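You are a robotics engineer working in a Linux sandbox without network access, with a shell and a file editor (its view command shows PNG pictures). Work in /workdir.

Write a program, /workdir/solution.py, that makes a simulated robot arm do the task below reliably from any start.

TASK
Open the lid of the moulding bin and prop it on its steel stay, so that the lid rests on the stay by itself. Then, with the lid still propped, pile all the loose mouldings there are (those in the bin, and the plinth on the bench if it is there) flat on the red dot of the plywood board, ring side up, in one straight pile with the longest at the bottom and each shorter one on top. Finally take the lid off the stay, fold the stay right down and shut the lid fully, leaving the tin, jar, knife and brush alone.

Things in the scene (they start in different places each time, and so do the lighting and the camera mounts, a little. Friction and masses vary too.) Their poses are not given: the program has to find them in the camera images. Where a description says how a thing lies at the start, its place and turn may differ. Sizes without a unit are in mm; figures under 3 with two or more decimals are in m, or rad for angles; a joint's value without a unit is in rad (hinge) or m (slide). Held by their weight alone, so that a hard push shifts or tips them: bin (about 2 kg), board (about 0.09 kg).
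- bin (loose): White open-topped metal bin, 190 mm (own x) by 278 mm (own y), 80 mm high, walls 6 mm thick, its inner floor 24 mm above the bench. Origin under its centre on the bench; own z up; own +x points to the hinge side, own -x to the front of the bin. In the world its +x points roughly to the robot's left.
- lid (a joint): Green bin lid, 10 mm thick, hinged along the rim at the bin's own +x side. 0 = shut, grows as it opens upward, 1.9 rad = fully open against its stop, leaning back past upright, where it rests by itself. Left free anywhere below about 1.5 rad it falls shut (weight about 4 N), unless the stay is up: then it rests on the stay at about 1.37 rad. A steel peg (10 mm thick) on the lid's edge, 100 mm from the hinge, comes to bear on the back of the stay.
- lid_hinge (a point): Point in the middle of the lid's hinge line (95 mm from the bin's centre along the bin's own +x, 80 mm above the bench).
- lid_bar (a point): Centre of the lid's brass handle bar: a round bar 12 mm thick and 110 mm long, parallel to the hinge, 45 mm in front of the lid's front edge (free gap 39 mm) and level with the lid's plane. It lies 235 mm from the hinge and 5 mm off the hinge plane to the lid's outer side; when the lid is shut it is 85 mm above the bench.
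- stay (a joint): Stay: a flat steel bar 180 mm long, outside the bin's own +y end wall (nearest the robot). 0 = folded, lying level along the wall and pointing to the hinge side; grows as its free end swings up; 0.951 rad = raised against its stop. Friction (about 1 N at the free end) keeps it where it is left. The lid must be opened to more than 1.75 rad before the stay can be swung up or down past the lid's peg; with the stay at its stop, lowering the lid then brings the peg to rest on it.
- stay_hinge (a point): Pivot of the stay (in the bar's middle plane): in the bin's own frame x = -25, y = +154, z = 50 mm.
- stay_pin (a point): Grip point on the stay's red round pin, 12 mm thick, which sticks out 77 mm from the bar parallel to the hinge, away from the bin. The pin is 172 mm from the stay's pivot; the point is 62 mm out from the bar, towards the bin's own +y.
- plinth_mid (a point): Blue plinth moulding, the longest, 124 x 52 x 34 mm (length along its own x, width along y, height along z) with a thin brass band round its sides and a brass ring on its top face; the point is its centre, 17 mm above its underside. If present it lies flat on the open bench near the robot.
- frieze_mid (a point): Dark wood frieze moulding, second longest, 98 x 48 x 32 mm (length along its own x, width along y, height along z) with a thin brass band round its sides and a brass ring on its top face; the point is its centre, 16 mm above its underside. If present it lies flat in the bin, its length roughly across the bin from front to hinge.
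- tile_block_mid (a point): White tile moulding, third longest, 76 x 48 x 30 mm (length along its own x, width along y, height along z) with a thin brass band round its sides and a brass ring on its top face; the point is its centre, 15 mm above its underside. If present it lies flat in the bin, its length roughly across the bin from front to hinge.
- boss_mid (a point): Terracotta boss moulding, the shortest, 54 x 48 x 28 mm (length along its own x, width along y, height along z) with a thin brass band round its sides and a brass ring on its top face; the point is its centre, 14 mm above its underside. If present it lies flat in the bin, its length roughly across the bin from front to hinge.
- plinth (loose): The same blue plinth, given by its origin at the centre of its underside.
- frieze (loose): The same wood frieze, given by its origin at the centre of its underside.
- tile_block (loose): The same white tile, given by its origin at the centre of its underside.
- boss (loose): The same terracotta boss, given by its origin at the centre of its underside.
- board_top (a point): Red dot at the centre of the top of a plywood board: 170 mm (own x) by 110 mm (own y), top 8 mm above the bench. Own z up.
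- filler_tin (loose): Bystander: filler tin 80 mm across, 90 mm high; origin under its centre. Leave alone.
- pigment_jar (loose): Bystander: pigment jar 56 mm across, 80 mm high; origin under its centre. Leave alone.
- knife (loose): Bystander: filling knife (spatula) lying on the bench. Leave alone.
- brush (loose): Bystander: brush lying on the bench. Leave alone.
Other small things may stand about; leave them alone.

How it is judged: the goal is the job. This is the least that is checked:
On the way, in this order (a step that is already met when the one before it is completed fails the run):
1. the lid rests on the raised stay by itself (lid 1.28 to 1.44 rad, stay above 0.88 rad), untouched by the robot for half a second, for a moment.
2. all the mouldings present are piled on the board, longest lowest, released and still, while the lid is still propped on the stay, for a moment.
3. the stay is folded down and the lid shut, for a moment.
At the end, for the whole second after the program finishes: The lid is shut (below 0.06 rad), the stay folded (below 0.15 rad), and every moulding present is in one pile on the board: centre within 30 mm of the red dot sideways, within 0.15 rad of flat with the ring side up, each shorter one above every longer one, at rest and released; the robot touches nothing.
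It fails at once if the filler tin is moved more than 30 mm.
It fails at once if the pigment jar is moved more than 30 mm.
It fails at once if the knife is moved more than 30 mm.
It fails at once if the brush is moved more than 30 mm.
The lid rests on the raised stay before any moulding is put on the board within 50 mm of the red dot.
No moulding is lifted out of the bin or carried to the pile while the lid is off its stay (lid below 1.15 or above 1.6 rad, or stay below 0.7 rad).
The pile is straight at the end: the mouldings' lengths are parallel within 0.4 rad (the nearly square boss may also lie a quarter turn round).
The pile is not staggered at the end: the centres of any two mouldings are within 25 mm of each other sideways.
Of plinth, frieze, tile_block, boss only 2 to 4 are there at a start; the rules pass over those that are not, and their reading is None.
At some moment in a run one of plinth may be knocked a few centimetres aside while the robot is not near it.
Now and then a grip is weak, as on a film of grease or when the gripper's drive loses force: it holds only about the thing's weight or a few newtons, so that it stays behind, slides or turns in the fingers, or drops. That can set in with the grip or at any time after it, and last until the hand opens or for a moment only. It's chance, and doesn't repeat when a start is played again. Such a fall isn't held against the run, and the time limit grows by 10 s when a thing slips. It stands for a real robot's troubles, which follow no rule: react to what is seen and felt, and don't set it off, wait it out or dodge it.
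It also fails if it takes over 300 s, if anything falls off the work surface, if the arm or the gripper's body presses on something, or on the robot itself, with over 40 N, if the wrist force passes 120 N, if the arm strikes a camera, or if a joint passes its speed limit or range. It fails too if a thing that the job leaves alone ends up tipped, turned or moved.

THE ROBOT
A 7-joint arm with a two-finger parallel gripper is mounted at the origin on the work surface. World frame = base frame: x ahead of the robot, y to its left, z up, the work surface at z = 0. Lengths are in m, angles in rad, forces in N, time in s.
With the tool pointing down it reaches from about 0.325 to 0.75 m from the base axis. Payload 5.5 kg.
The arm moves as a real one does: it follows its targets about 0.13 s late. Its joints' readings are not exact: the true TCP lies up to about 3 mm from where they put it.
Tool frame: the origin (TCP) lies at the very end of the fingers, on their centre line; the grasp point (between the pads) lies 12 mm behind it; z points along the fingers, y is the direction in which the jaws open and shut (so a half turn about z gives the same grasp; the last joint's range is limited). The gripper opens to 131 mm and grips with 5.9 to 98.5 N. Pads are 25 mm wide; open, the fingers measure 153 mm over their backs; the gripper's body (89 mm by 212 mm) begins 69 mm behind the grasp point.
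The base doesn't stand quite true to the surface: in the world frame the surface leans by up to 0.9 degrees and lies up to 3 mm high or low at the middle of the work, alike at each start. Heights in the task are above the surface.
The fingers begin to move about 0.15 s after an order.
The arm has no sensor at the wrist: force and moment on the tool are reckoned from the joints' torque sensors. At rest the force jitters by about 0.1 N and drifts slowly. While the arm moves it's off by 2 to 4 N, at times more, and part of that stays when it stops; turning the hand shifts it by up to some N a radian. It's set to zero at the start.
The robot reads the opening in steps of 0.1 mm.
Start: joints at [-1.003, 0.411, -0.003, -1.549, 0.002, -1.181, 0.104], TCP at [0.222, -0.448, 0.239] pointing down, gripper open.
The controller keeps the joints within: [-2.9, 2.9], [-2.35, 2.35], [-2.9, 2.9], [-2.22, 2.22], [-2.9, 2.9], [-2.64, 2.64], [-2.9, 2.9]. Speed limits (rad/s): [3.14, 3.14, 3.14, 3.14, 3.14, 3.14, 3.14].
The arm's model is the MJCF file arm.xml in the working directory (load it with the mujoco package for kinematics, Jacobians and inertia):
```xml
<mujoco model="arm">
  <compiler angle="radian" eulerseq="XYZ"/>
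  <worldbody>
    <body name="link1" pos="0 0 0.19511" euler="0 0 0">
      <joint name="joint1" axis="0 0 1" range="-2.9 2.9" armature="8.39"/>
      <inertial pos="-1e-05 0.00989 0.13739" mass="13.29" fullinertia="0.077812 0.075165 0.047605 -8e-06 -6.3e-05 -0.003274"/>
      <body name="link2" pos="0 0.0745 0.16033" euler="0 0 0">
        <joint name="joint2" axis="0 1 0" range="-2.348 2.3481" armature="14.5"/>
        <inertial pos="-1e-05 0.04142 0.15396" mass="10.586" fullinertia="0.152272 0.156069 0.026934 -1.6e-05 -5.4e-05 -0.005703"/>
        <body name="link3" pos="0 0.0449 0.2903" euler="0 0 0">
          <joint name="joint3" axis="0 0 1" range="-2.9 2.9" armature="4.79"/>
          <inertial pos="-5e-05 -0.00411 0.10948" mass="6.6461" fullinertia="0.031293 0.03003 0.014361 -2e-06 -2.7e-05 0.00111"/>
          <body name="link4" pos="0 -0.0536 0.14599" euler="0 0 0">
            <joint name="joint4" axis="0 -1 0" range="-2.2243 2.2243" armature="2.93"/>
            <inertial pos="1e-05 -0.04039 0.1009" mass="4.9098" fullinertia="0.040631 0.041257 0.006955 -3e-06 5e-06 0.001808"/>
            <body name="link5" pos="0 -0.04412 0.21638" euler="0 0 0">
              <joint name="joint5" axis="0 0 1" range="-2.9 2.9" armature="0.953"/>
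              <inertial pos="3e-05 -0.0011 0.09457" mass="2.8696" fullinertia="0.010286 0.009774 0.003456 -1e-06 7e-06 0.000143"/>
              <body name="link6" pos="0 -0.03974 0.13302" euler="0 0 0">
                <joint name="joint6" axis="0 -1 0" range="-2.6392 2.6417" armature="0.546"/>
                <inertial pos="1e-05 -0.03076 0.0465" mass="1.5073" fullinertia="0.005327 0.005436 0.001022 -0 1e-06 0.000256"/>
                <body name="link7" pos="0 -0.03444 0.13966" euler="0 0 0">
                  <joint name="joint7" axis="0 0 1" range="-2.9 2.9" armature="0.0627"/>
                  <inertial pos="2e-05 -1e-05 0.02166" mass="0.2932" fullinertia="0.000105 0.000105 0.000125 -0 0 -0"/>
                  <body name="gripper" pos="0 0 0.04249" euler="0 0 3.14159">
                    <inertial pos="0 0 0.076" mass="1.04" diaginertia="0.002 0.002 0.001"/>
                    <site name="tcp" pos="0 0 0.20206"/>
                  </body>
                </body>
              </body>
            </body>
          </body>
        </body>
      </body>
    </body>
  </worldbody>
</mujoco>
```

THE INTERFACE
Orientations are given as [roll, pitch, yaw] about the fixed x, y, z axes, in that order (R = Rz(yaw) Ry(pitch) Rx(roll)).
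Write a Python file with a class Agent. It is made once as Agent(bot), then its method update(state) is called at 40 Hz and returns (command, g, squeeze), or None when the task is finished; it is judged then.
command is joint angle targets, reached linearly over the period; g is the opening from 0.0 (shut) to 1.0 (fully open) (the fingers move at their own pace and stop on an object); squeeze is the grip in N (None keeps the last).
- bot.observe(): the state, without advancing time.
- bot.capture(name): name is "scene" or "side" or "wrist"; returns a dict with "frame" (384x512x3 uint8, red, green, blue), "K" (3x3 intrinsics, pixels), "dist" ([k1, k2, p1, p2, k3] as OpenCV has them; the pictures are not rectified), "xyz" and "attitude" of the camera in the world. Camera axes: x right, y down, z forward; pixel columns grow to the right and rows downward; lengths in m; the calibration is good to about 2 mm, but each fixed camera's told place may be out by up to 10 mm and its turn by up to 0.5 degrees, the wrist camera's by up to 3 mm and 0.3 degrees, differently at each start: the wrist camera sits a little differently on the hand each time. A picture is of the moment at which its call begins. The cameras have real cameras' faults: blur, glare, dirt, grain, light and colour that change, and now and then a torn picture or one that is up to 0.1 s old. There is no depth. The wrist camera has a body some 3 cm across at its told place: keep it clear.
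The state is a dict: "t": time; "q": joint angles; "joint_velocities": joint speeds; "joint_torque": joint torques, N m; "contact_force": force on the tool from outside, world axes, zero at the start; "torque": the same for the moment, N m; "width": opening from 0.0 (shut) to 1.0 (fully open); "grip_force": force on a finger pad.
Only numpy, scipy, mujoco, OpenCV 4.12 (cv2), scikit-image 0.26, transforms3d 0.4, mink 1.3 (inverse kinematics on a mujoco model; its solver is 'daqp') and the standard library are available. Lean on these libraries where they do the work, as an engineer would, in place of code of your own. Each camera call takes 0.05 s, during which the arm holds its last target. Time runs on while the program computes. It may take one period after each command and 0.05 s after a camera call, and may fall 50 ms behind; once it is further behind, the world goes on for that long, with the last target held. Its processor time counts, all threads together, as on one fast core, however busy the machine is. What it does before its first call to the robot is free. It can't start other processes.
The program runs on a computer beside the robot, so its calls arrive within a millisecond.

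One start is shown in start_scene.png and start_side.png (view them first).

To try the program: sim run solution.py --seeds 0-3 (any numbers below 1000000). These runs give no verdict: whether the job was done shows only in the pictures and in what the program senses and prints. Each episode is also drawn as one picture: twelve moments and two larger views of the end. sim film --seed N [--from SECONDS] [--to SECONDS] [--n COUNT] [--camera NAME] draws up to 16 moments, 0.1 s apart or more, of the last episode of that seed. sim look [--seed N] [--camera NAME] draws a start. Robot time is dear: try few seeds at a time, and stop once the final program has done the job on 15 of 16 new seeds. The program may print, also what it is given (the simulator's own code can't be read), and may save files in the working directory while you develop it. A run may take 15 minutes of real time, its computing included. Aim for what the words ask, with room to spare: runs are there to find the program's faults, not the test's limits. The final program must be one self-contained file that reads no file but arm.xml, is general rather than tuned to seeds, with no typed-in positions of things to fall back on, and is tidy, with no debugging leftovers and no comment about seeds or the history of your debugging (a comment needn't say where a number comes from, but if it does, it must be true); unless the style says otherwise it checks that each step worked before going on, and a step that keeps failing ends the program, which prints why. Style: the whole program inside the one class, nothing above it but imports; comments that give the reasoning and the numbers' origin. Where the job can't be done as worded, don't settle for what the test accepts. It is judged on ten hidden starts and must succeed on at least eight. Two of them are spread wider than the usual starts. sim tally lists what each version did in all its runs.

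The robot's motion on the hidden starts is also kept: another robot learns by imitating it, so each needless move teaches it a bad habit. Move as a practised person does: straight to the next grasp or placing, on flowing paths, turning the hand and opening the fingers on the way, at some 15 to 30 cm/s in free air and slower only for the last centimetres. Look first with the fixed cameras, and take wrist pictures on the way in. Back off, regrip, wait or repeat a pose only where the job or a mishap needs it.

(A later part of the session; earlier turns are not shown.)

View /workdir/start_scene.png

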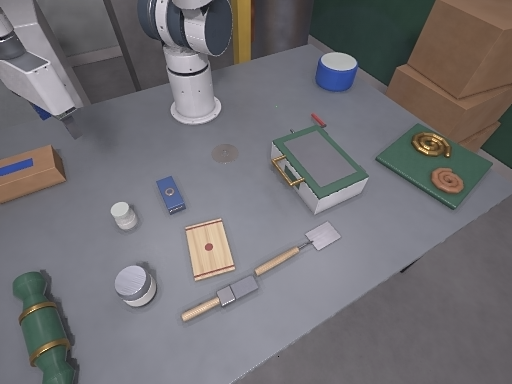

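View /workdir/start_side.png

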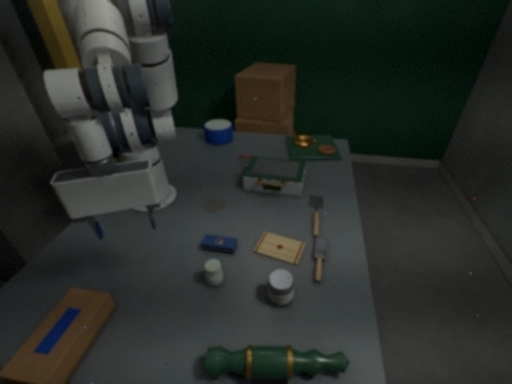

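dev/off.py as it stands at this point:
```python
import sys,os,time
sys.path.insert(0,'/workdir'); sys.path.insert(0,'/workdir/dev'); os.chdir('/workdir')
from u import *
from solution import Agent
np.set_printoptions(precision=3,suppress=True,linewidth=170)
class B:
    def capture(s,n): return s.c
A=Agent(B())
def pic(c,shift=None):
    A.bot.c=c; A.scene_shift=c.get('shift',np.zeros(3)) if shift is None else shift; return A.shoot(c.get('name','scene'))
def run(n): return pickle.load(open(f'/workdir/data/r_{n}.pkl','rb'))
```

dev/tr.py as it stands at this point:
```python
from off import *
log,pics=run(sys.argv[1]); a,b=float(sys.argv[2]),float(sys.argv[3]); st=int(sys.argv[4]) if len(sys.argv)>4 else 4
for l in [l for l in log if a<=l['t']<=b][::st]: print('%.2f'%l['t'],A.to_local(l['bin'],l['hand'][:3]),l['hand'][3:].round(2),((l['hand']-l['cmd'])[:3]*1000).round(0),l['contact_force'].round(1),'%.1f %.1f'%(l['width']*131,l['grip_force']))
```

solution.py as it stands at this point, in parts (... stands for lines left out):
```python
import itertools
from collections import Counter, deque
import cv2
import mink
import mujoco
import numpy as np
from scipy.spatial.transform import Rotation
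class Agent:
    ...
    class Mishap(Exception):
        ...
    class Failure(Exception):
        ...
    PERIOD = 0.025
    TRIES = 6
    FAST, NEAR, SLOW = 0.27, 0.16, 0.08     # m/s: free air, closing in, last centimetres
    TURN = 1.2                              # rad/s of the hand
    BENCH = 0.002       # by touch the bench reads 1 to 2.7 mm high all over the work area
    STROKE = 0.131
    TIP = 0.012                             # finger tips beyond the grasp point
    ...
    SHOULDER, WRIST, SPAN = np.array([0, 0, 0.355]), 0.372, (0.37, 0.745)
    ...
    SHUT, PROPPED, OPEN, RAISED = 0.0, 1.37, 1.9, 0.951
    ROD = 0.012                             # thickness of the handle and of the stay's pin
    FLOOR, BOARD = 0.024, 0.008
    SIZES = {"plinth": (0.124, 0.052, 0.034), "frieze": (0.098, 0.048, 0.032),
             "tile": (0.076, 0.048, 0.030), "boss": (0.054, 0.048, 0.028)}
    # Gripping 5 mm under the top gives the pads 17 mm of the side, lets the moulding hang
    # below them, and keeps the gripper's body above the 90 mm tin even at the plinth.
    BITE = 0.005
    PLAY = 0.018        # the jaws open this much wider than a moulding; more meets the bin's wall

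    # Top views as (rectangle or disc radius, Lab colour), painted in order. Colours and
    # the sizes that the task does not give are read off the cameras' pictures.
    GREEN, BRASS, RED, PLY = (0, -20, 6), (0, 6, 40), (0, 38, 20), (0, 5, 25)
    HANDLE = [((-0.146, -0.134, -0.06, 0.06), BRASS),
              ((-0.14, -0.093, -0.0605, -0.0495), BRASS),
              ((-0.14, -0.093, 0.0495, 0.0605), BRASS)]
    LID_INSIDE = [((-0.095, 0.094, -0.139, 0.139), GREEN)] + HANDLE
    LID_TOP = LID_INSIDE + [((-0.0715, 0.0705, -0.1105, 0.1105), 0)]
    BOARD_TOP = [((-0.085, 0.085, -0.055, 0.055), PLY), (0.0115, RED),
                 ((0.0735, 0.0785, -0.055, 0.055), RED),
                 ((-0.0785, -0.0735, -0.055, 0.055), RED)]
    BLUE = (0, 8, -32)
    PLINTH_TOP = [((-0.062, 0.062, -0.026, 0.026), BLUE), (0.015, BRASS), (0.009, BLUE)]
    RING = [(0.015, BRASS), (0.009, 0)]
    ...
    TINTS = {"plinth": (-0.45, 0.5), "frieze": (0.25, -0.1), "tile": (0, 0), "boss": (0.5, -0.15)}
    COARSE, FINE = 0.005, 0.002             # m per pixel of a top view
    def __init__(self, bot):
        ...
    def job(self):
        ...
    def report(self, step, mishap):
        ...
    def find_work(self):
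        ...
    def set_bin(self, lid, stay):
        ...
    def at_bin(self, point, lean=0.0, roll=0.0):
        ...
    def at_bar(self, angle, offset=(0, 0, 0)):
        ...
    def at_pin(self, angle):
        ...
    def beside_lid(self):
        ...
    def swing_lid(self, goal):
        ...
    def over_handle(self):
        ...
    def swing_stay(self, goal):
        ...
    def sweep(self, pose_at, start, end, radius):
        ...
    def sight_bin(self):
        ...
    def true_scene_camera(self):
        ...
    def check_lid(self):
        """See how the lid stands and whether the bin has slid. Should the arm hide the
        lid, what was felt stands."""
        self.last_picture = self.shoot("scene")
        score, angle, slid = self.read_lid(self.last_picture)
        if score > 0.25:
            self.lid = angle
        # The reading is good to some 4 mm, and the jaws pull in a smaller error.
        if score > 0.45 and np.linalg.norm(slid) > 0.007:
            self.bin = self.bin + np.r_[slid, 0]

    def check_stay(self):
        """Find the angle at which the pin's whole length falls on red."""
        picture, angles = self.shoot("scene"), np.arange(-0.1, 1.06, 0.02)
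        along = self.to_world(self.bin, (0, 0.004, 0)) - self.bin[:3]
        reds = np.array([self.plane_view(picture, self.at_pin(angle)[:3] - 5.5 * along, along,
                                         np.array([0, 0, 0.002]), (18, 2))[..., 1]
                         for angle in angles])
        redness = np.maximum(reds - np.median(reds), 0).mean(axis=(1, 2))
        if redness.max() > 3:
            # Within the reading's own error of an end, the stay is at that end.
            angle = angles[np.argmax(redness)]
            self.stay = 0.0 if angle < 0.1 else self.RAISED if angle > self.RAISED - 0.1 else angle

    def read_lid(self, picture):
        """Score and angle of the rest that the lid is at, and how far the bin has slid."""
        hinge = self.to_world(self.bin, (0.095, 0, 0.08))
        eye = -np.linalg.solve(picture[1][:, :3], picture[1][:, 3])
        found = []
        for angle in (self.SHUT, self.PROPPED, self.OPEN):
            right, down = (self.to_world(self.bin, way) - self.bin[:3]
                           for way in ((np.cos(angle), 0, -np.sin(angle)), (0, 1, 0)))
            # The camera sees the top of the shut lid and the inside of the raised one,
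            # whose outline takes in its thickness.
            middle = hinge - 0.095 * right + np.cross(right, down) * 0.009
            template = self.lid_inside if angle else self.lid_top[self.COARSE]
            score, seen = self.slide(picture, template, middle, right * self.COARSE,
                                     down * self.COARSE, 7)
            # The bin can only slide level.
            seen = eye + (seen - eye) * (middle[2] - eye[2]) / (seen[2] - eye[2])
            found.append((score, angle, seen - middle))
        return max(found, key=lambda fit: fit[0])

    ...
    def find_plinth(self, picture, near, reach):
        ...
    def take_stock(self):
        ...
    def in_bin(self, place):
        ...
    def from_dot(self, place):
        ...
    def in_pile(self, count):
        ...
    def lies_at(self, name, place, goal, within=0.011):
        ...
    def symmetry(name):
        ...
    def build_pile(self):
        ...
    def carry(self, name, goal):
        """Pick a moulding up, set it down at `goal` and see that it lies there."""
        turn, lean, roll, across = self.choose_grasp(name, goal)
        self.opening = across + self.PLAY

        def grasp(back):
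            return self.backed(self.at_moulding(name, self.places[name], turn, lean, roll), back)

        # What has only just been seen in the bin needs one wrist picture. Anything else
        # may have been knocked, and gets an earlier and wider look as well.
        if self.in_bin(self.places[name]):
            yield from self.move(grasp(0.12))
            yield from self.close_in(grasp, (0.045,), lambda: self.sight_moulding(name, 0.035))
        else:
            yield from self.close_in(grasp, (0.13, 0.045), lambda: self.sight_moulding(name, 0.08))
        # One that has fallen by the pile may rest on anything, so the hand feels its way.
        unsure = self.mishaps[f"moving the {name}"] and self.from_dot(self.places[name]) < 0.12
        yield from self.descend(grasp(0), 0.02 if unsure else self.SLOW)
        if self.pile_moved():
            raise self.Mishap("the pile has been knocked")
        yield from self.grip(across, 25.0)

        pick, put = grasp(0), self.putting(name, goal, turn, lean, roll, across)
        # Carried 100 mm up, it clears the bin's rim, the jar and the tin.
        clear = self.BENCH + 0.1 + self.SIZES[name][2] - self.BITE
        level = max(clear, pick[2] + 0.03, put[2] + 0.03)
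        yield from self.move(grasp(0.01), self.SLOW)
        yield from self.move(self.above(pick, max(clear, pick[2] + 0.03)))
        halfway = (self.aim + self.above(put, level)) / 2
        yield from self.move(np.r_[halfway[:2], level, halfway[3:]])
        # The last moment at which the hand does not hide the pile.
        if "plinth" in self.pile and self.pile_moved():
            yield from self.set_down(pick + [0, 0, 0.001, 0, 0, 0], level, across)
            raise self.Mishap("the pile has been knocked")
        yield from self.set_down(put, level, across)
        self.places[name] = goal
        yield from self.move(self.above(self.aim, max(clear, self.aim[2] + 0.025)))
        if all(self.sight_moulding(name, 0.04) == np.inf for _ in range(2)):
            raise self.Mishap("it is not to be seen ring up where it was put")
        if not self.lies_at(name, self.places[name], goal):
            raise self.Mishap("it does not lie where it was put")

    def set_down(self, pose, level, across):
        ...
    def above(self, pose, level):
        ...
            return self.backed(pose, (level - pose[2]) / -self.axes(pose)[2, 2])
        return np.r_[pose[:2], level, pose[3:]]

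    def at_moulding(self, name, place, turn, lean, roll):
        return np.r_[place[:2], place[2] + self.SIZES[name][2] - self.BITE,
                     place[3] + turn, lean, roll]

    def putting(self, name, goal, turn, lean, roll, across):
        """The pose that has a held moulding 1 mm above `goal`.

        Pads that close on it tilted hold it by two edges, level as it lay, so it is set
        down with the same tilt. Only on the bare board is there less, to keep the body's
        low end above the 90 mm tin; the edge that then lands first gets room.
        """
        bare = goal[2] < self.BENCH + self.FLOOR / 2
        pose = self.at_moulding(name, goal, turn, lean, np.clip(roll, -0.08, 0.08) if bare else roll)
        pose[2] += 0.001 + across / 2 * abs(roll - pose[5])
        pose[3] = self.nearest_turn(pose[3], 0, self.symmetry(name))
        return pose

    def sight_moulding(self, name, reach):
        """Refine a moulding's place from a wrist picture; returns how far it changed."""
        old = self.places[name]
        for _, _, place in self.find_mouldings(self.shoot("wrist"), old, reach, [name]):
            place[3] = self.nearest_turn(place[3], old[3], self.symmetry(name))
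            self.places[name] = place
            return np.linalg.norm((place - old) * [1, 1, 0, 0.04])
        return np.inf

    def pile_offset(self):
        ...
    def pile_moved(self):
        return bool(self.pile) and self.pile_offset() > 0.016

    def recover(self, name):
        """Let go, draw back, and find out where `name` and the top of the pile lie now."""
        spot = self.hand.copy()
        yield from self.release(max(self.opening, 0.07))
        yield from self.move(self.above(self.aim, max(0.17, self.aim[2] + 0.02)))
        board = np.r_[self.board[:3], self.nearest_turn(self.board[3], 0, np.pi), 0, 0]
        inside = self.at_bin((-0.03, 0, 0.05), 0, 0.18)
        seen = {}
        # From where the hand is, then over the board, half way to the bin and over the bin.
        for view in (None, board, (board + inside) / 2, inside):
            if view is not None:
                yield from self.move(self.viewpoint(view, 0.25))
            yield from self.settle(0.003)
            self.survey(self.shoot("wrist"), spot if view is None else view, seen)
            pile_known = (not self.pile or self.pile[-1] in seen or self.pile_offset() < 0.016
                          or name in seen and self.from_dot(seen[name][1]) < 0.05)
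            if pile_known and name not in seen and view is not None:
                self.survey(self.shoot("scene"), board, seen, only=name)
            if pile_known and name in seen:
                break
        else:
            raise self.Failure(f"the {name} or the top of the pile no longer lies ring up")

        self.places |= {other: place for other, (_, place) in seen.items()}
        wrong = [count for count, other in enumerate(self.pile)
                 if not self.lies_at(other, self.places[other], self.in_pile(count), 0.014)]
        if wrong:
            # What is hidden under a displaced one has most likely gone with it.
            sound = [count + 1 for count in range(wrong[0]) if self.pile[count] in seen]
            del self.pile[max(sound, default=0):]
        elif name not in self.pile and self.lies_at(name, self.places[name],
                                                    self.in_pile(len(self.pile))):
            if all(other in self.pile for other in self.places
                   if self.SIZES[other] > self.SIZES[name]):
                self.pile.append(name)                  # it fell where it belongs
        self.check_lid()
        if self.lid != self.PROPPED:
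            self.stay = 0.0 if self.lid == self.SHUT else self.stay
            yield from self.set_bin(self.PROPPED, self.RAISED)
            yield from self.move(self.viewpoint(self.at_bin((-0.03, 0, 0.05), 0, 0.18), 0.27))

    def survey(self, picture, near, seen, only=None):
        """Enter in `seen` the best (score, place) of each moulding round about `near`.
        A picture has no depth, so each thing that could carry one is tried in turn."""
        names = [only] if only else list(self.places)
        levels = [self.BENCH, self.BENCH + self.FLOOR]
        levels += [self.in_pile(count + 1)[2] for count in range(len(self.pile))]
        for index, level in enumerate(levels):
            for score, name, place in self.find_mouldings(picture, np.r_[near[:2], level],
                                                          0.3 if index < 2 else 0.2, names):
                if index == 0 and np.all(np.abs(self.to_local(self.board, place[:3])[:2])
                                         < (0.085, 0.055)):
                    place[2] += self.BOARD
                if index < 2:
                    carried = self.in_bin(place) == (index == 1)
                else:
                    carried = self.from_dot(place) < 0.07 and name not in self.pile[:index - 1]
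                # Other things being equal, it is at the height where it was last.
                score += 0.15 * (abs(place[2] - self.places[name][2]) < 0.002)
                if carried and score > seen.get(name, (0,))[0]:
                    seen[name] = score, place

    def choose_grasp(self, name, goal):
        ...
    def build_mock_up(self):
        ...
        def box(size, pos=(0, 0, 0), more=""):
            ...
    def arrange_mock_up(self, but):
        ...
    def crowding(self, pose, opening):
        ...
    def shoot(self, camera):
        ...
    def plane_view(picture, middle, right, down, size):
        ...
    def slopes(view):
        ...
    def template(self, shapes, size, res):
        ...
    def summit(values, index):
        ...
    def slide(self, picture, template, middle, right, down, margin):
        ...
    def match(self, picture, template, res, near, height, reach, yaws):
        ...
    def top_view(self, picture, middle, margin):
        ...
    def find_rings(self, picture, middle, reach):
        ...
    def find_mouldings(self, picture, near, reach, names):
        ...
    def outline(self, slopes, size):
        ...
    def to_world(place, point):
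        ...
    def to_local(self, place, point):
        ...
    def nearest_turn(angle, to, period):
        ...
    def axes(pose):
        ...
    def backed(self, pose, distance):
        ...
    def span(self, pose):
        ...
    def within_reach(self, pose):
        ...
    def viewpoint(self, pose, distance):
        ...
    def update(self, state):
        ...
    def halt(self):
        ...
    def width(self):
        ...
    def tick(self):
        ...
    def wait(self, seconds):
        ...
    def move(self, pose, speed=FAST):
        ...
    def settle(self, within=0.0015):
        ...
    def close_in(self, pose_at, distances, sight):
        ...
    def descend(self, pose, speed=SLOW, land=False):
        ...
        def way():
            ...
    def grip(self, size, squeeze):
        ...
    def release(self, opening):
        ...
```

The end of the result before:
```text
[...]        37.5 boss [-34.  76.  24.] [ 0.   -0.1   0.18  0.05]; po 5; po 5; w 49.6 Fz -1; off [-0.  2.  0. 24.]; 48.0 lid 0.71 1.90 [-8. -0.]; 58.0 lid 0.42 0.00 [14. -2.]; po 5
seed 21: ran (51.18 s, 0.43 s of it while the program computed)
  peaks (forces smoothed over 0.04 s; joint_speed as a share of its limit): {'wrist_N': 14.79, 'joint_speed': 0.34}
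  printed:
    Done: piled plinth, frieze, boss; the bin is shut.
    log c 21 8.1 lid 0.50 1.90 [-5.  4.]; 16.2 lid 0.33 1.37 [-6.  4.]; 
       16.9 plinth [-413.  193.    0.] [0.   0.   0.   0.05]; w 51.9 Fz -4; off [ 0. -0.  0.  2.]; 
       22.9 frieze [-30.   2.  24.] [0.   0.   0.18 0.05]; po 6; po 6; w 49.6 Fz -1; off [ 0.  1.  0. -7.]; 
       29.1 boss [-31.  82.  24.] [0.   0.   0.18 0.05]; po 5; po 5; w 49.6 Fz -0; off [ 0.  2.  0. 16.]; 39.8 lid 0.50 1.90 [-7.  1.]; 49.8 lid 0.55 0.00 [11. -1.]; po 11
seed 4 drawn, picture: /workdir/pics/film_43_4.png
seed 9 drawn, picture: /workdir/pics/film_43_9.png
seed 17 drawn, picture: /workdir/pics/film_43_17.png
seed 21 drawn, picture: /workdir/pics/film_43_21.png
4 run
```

```bash
cd /workdir; python - <<'E'
s=open('solution.py').read()
def rep(x,y):
    global s
    assert s.count(x)==1,(s.count(x),x)
    s=s.replace(x,y)
def between(x,y,new):
    global s
    a=s.index(x); b=s.index(y,a); s=s[:a]+new+s[b:]
between("        # The reading is good to some 4 mm","    def check_stay",'''        # Swinging the lid slides the bin across the hinge. The reading is good to some
        # 4 mm, and the jaws pull in a smaller error than that.
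        across = self.to_local(self.bin, self.bin[:3] + slid)[0]
        if score > 0.45 and abs(across) > 0.006:
            self.bin = np.r_[self.to_world(self.bin, (across, 0, 0)), self.bin[3]]

''')
between("            # Within the reading's own error","    def read_lid",'''            # Within the reading's error of an end, the stay is at that end. Near the top
            # the error is large, for there the camera sees the pin move along itself.
            angle = angles[np.argmax(redness)]
            self.stay = 0.0 if angle < 0.1 else self.RAISED if angle > 0.7 else angle

''')
between("    def putting","    def sight_moulding",'''    def putting(self, name, goal, turn, lean, roll, across):
        """The pose that has a moulding, gripped with the given tilts, 1 mm above `goal`.

        Pads that close on it with a roll mostly hold it by two edges, level as it lay, and
        stand wider for it; if not, it has settled square to them. It is set down level,
        except that the bin needs the roll and that over the bare board the body's low end
        must stay above the 90 mm tin. The edge that then lands first gets room.
        """
        level = 0 if self.held and self.width() < across + 0.0004 else roll
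        if not self.in_bin(goal):
            roll = np.clip(level, -0.08, 0.08) if goal[2] < self.BENCH + 2 * self.BOARD else level
        pose = self.at_moulding(name, goal, turn, lean, roll)
        pose[2] += 0.001 + across / 2 * abs(roll - level)
        pose[3] = self.nearest_turn(pose[3], 0, self.symmetry(name))
        return pose

''')
rep("        yield from self.set_down(put, level, across)\n","""        put = self.putting(name, goal, turn, lean, roll, across)
        yield from self.set_down(put, level, across)
""")
rep("""        return bool(self.pile) and self.pile_offset() > 0.016
""","""        return bool(self.pile) and self.pile_offset() > self.MOVED
""")
rep("""    PLAY = 0.018 ""","""    MOVED = 0.018       # beyond the scene camera's error at the pile, short of a knock
    PLAY = 0.018 """)
rep("""            pile_known = (not self.pile or self.pile[-1] in seen or self.pile_offset() < 0.016
                          or name in seen and self.from_dot(seen[name][1]) < 0.05)
""","""            pile_known = (not self.pile or self.pile[-1] in seen
                          or name in seen and self.from_dot(seen[name][1]) < 0.05
                          or self.pile_offset() < self.MOVED)
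            # The scene camera cannot tell heights apart, so it is only asked for what
            # cannot be on top of anything: a pile of one, or what is not on the pile.
            if not pile_known and len(self.pile) == 1:
                self.survey(self.shoot("scene"), board, seen, only=self.pile[0])
                pile_known = self.pile[0] in seen
""")
rep("""        levels += [self.in_pile(count + 1)[2] for count in range(len(self.pile))]
""","""        if not only:
            levels += [self.in_pile(count + 1)[2] for count in range(len(self.pile))]
""")
rep("""        if self.lid != self.PROPPED:
""","""        if self.lid != self.PROPPED and len(self.pile) < len(self.places):
""")
open('solution.py','w').write(s)
E
cat > dev/cl.py <<'E'
from off import *
import mujoco
# min clearance of body / wrist / camera / fingers to bin, lid, stay, pile along a logged run
def model(lid,stay):
    B=Agent.__new__(Agent); B.PROPPED=lid; B.RAISED=stay; B.build_mock_up(); B.mock.geom_margin[:5]=.04; 
    return B
M={}
N=['body','wrist','cam','f1','f2','wall','wall','wall','wall','lid','handle','stay','plinth','frieze','tile','boss']
for n in sys.argv[1:]:
    log,pics=run(n); best={}
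    for i,l in enumerate(log):
        if l['bin'] is None or (l['held'] and l['held']<.02): continue
        c=[p for p in pics if p['t']<=l['t']][-1]
        if c['board'] is None: continue
        k=(l['lid'],l['stay'])
        if k not in M: M[k]=model(*k)
        B=M[k]; B.bin=l['bin']; B.places={p:c['places'][p] for p in c['pile']}; B.arrange_mock_up('none' if 0 else 'frieze' if 'frieze' not in B.places else 'plinth')
        d=B.mock_data; d.qpos[:3]=l['hand'][:3]; d.qpos[7:]=l['width']*.131/2; mujoco.mju_mat2Quat(d.qpos[3:7],A.axes(l['hand']).ravel()); mujoco.mj_kinematics(B.mock,d)
        for a in range(5):
            for b in range(5,16):
                if a>2 and N[b]=='handle' and abs(A.to_local(l['bin'],l['hand'][:3])[1])<.1 and np.linalg.norm(l['aim'][:3]-l['hand'][:3])<.09 and 0: continue
                x=mujoco.mj_geomDistance(B.mock,d,a,b,.05,None); key=(N[a][:1] if a>2 else N[a],N[b])
                if x<best.get(key,(.025,))[0]: best[key]=(x,l['t'])
    print(n,', '.join('%s-%s %.0f@%.1f'%(*k,v[0]*1000,v[1]) for k,v in sorted(best.items())), 'q4 %.2f %.2f'%(min(l['q'][3] for l in log),max(l['q'][3] for l in log)),'q3 %.2f'%max(abs(l['q'][2]) for l in log))
E
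python dev/cl.py c_4 c_9 c_17 c_21; python dev/tr.py c_4 25 26.6 3
```

View /workdir/pics/film_43_17.png

```text
c_4 body-handle 0@24.4, body-lid 0@10.1, body-wall 0@25.7, f-handle -18@4.7, f-lid 0@4.2, f-plinth 0@28.3, f-stay 0@10.1, f-tile 0@34.6, f-wall 0@4.5 q4 -1.94 -0.81 q3 0.00
c_9 body-handle 0@23.2, body-lid 0@9.2, body-wall 0@24.7, f-handle -18@4.6, f-lid 0@4.1, f-plinth 0@26.6, f-stay 0@11.6, f-tile 0@31.7, f-wall -2@23.8 q4 -1.96 -0.77 q3 0.00
c_17 body-handle 0@24.1, body-lid 0@23.6, body-stay 0@39.8, body-wall 0@24.3, f-frieze 0@42.8, f-handle -18@4.4, f-lid 0@4.0, f-plinth 0@36.8, f-stay 0@9.8, f-wall 0@24.1 q4 -1.85 -0.73 q3 0.00
c_21 body-handle 0@24.6, body-lid 0@10.4, body-stay 0@31.6, body-wall 0@25.8, f-frieze 0@34.3, f-handle -18@4.9, f-lid 0@4.5, f-plinth 0@28.8, f-stay 0@10.5, f-wall 0@4.8 q4 -1.96 -0.80 q3 0.00
25.02 [-0.035 -0.075  0.076] [-0.01  0.    0.18] [-1. -3. 14.] [ 4.2 -1.   1.8] 65.9 0.0
25.09 [-0.033 -0.075  0.068] [-0.01  0.    0.18] [-1. -3. 11.] [ 5.3 -0.2 -1.7] 65.9 0.0
25.17 [-0.032 -0.075  0.061] [-0.01  0.    0.18] [-0. -2.  9.] [ 5.2 -1.  -0.3] 65.9 0.0
25.24 [-0.031 -0.076  0.056] [-0.01  0.    0.18] [-0. -2.  6.] [ 3.1 -1.1  0.3] 65.9 0.0
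25.32 [-0.03  -0.075  0.052] [-0.01  0.    0.18] [-0. -1.  3.] [ 2.9 -2.5 -0.5] 65.9 0.0
25.44 [-0.03  -0.076  0.05 ] [-0.01  0.    0.18] [-0. -0.  1.] [ 3.8 -1.5  0.2] 65.9 0.0
25.52 [-0.03  -0.076  0.05 ] [-0.01 -0.    0.18] [ 0. -0.  1.] [ 4.2 -1.7 -0.2] 65.9 0.0
25.59 [-0.03  -0.076  0.05 ] [-0.01 -0.    0.18] [ 0. -0.  1.] [ 4.1 -1.2  0. ] 56.5 0.0
25.67 [-0.03  -0.076  0.049] [-0.01 -0.    0.18] [ 0. -0.  0.] [ 4.4 -0.5  0.1] 49.5 24.4
25.74 [-0.03  -0.076  0.049] [-0.01 -0.    0.18] [ 0. -0.  0.] [ 4.7 -0.6 -1. ] 49.5 24.4
25.82 [-0.03  -0.076  0.049] [-0.01 -0.    0.18] [ 0. -0. -1.] [ 4.8 -0.6 -1.1] 49.5 24.4
25.89 [-0.03  -0.076  0.049] [-0.01 -0.    0.18] [ 0.  0. -3.] [ 4.9 -0.6 -1. ] 49.5 24.4
25.97 [-0.03  -0.076  0.049] [-0.01 -0.    0.18] [  0.   2. -10.] [ 5.  -0.4 -1.1] 49.5 24.4
26.04 [-0.03  -0.074  0.05 ] [-0.01  0.    0.18] [ -2.   4. -22.] [ 5.8 -0.3 -3.1] 49.5 24.4
26.12 [-0.031 -0.07   0.055] [-0.01  0.01  0.18] [ -6.   6. -34.] [ 4.6  0.2 -4.7] 49.5 24.4
26.19 [-0.031 -0.069  0.068] [-0.01  0.01  0.18] [ -6.  11. -38.] [ 3.8 -0.1 -5.9] 49.5 24.4
26.27 [-0.035 -0.071  0.087] [-0.01  0.01  0.18] [ -3.  18. -32.] [ 3.9 -0.1 -3.2] 49.5 24.4
26.34 [-0.04  -0.073  0.104] [-0.01  0.    0.18] [  0.  27. -20.] [ 3.5  1.5 -2.4] 49.5 24.4
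26.42 [-0.049 -0.075  0.117] [-0.01 -0.    0.18] [ 4. 37. -8.] [ 5.   1.3 -1.5] 49.5 24.4
26.49 [-0.066 -0.075  0.124] [-0.02 -0.01  0.18] [ 7. 39. -1.] [5.2 1.7 0.2] 49.5 24.4
26.57 [-0.087 -0.071  0.125] [-0.03  0.    0.18] [ 5. 38.  0.] [ 3.9 -1.1 -1.3] 49.5 24.4
```

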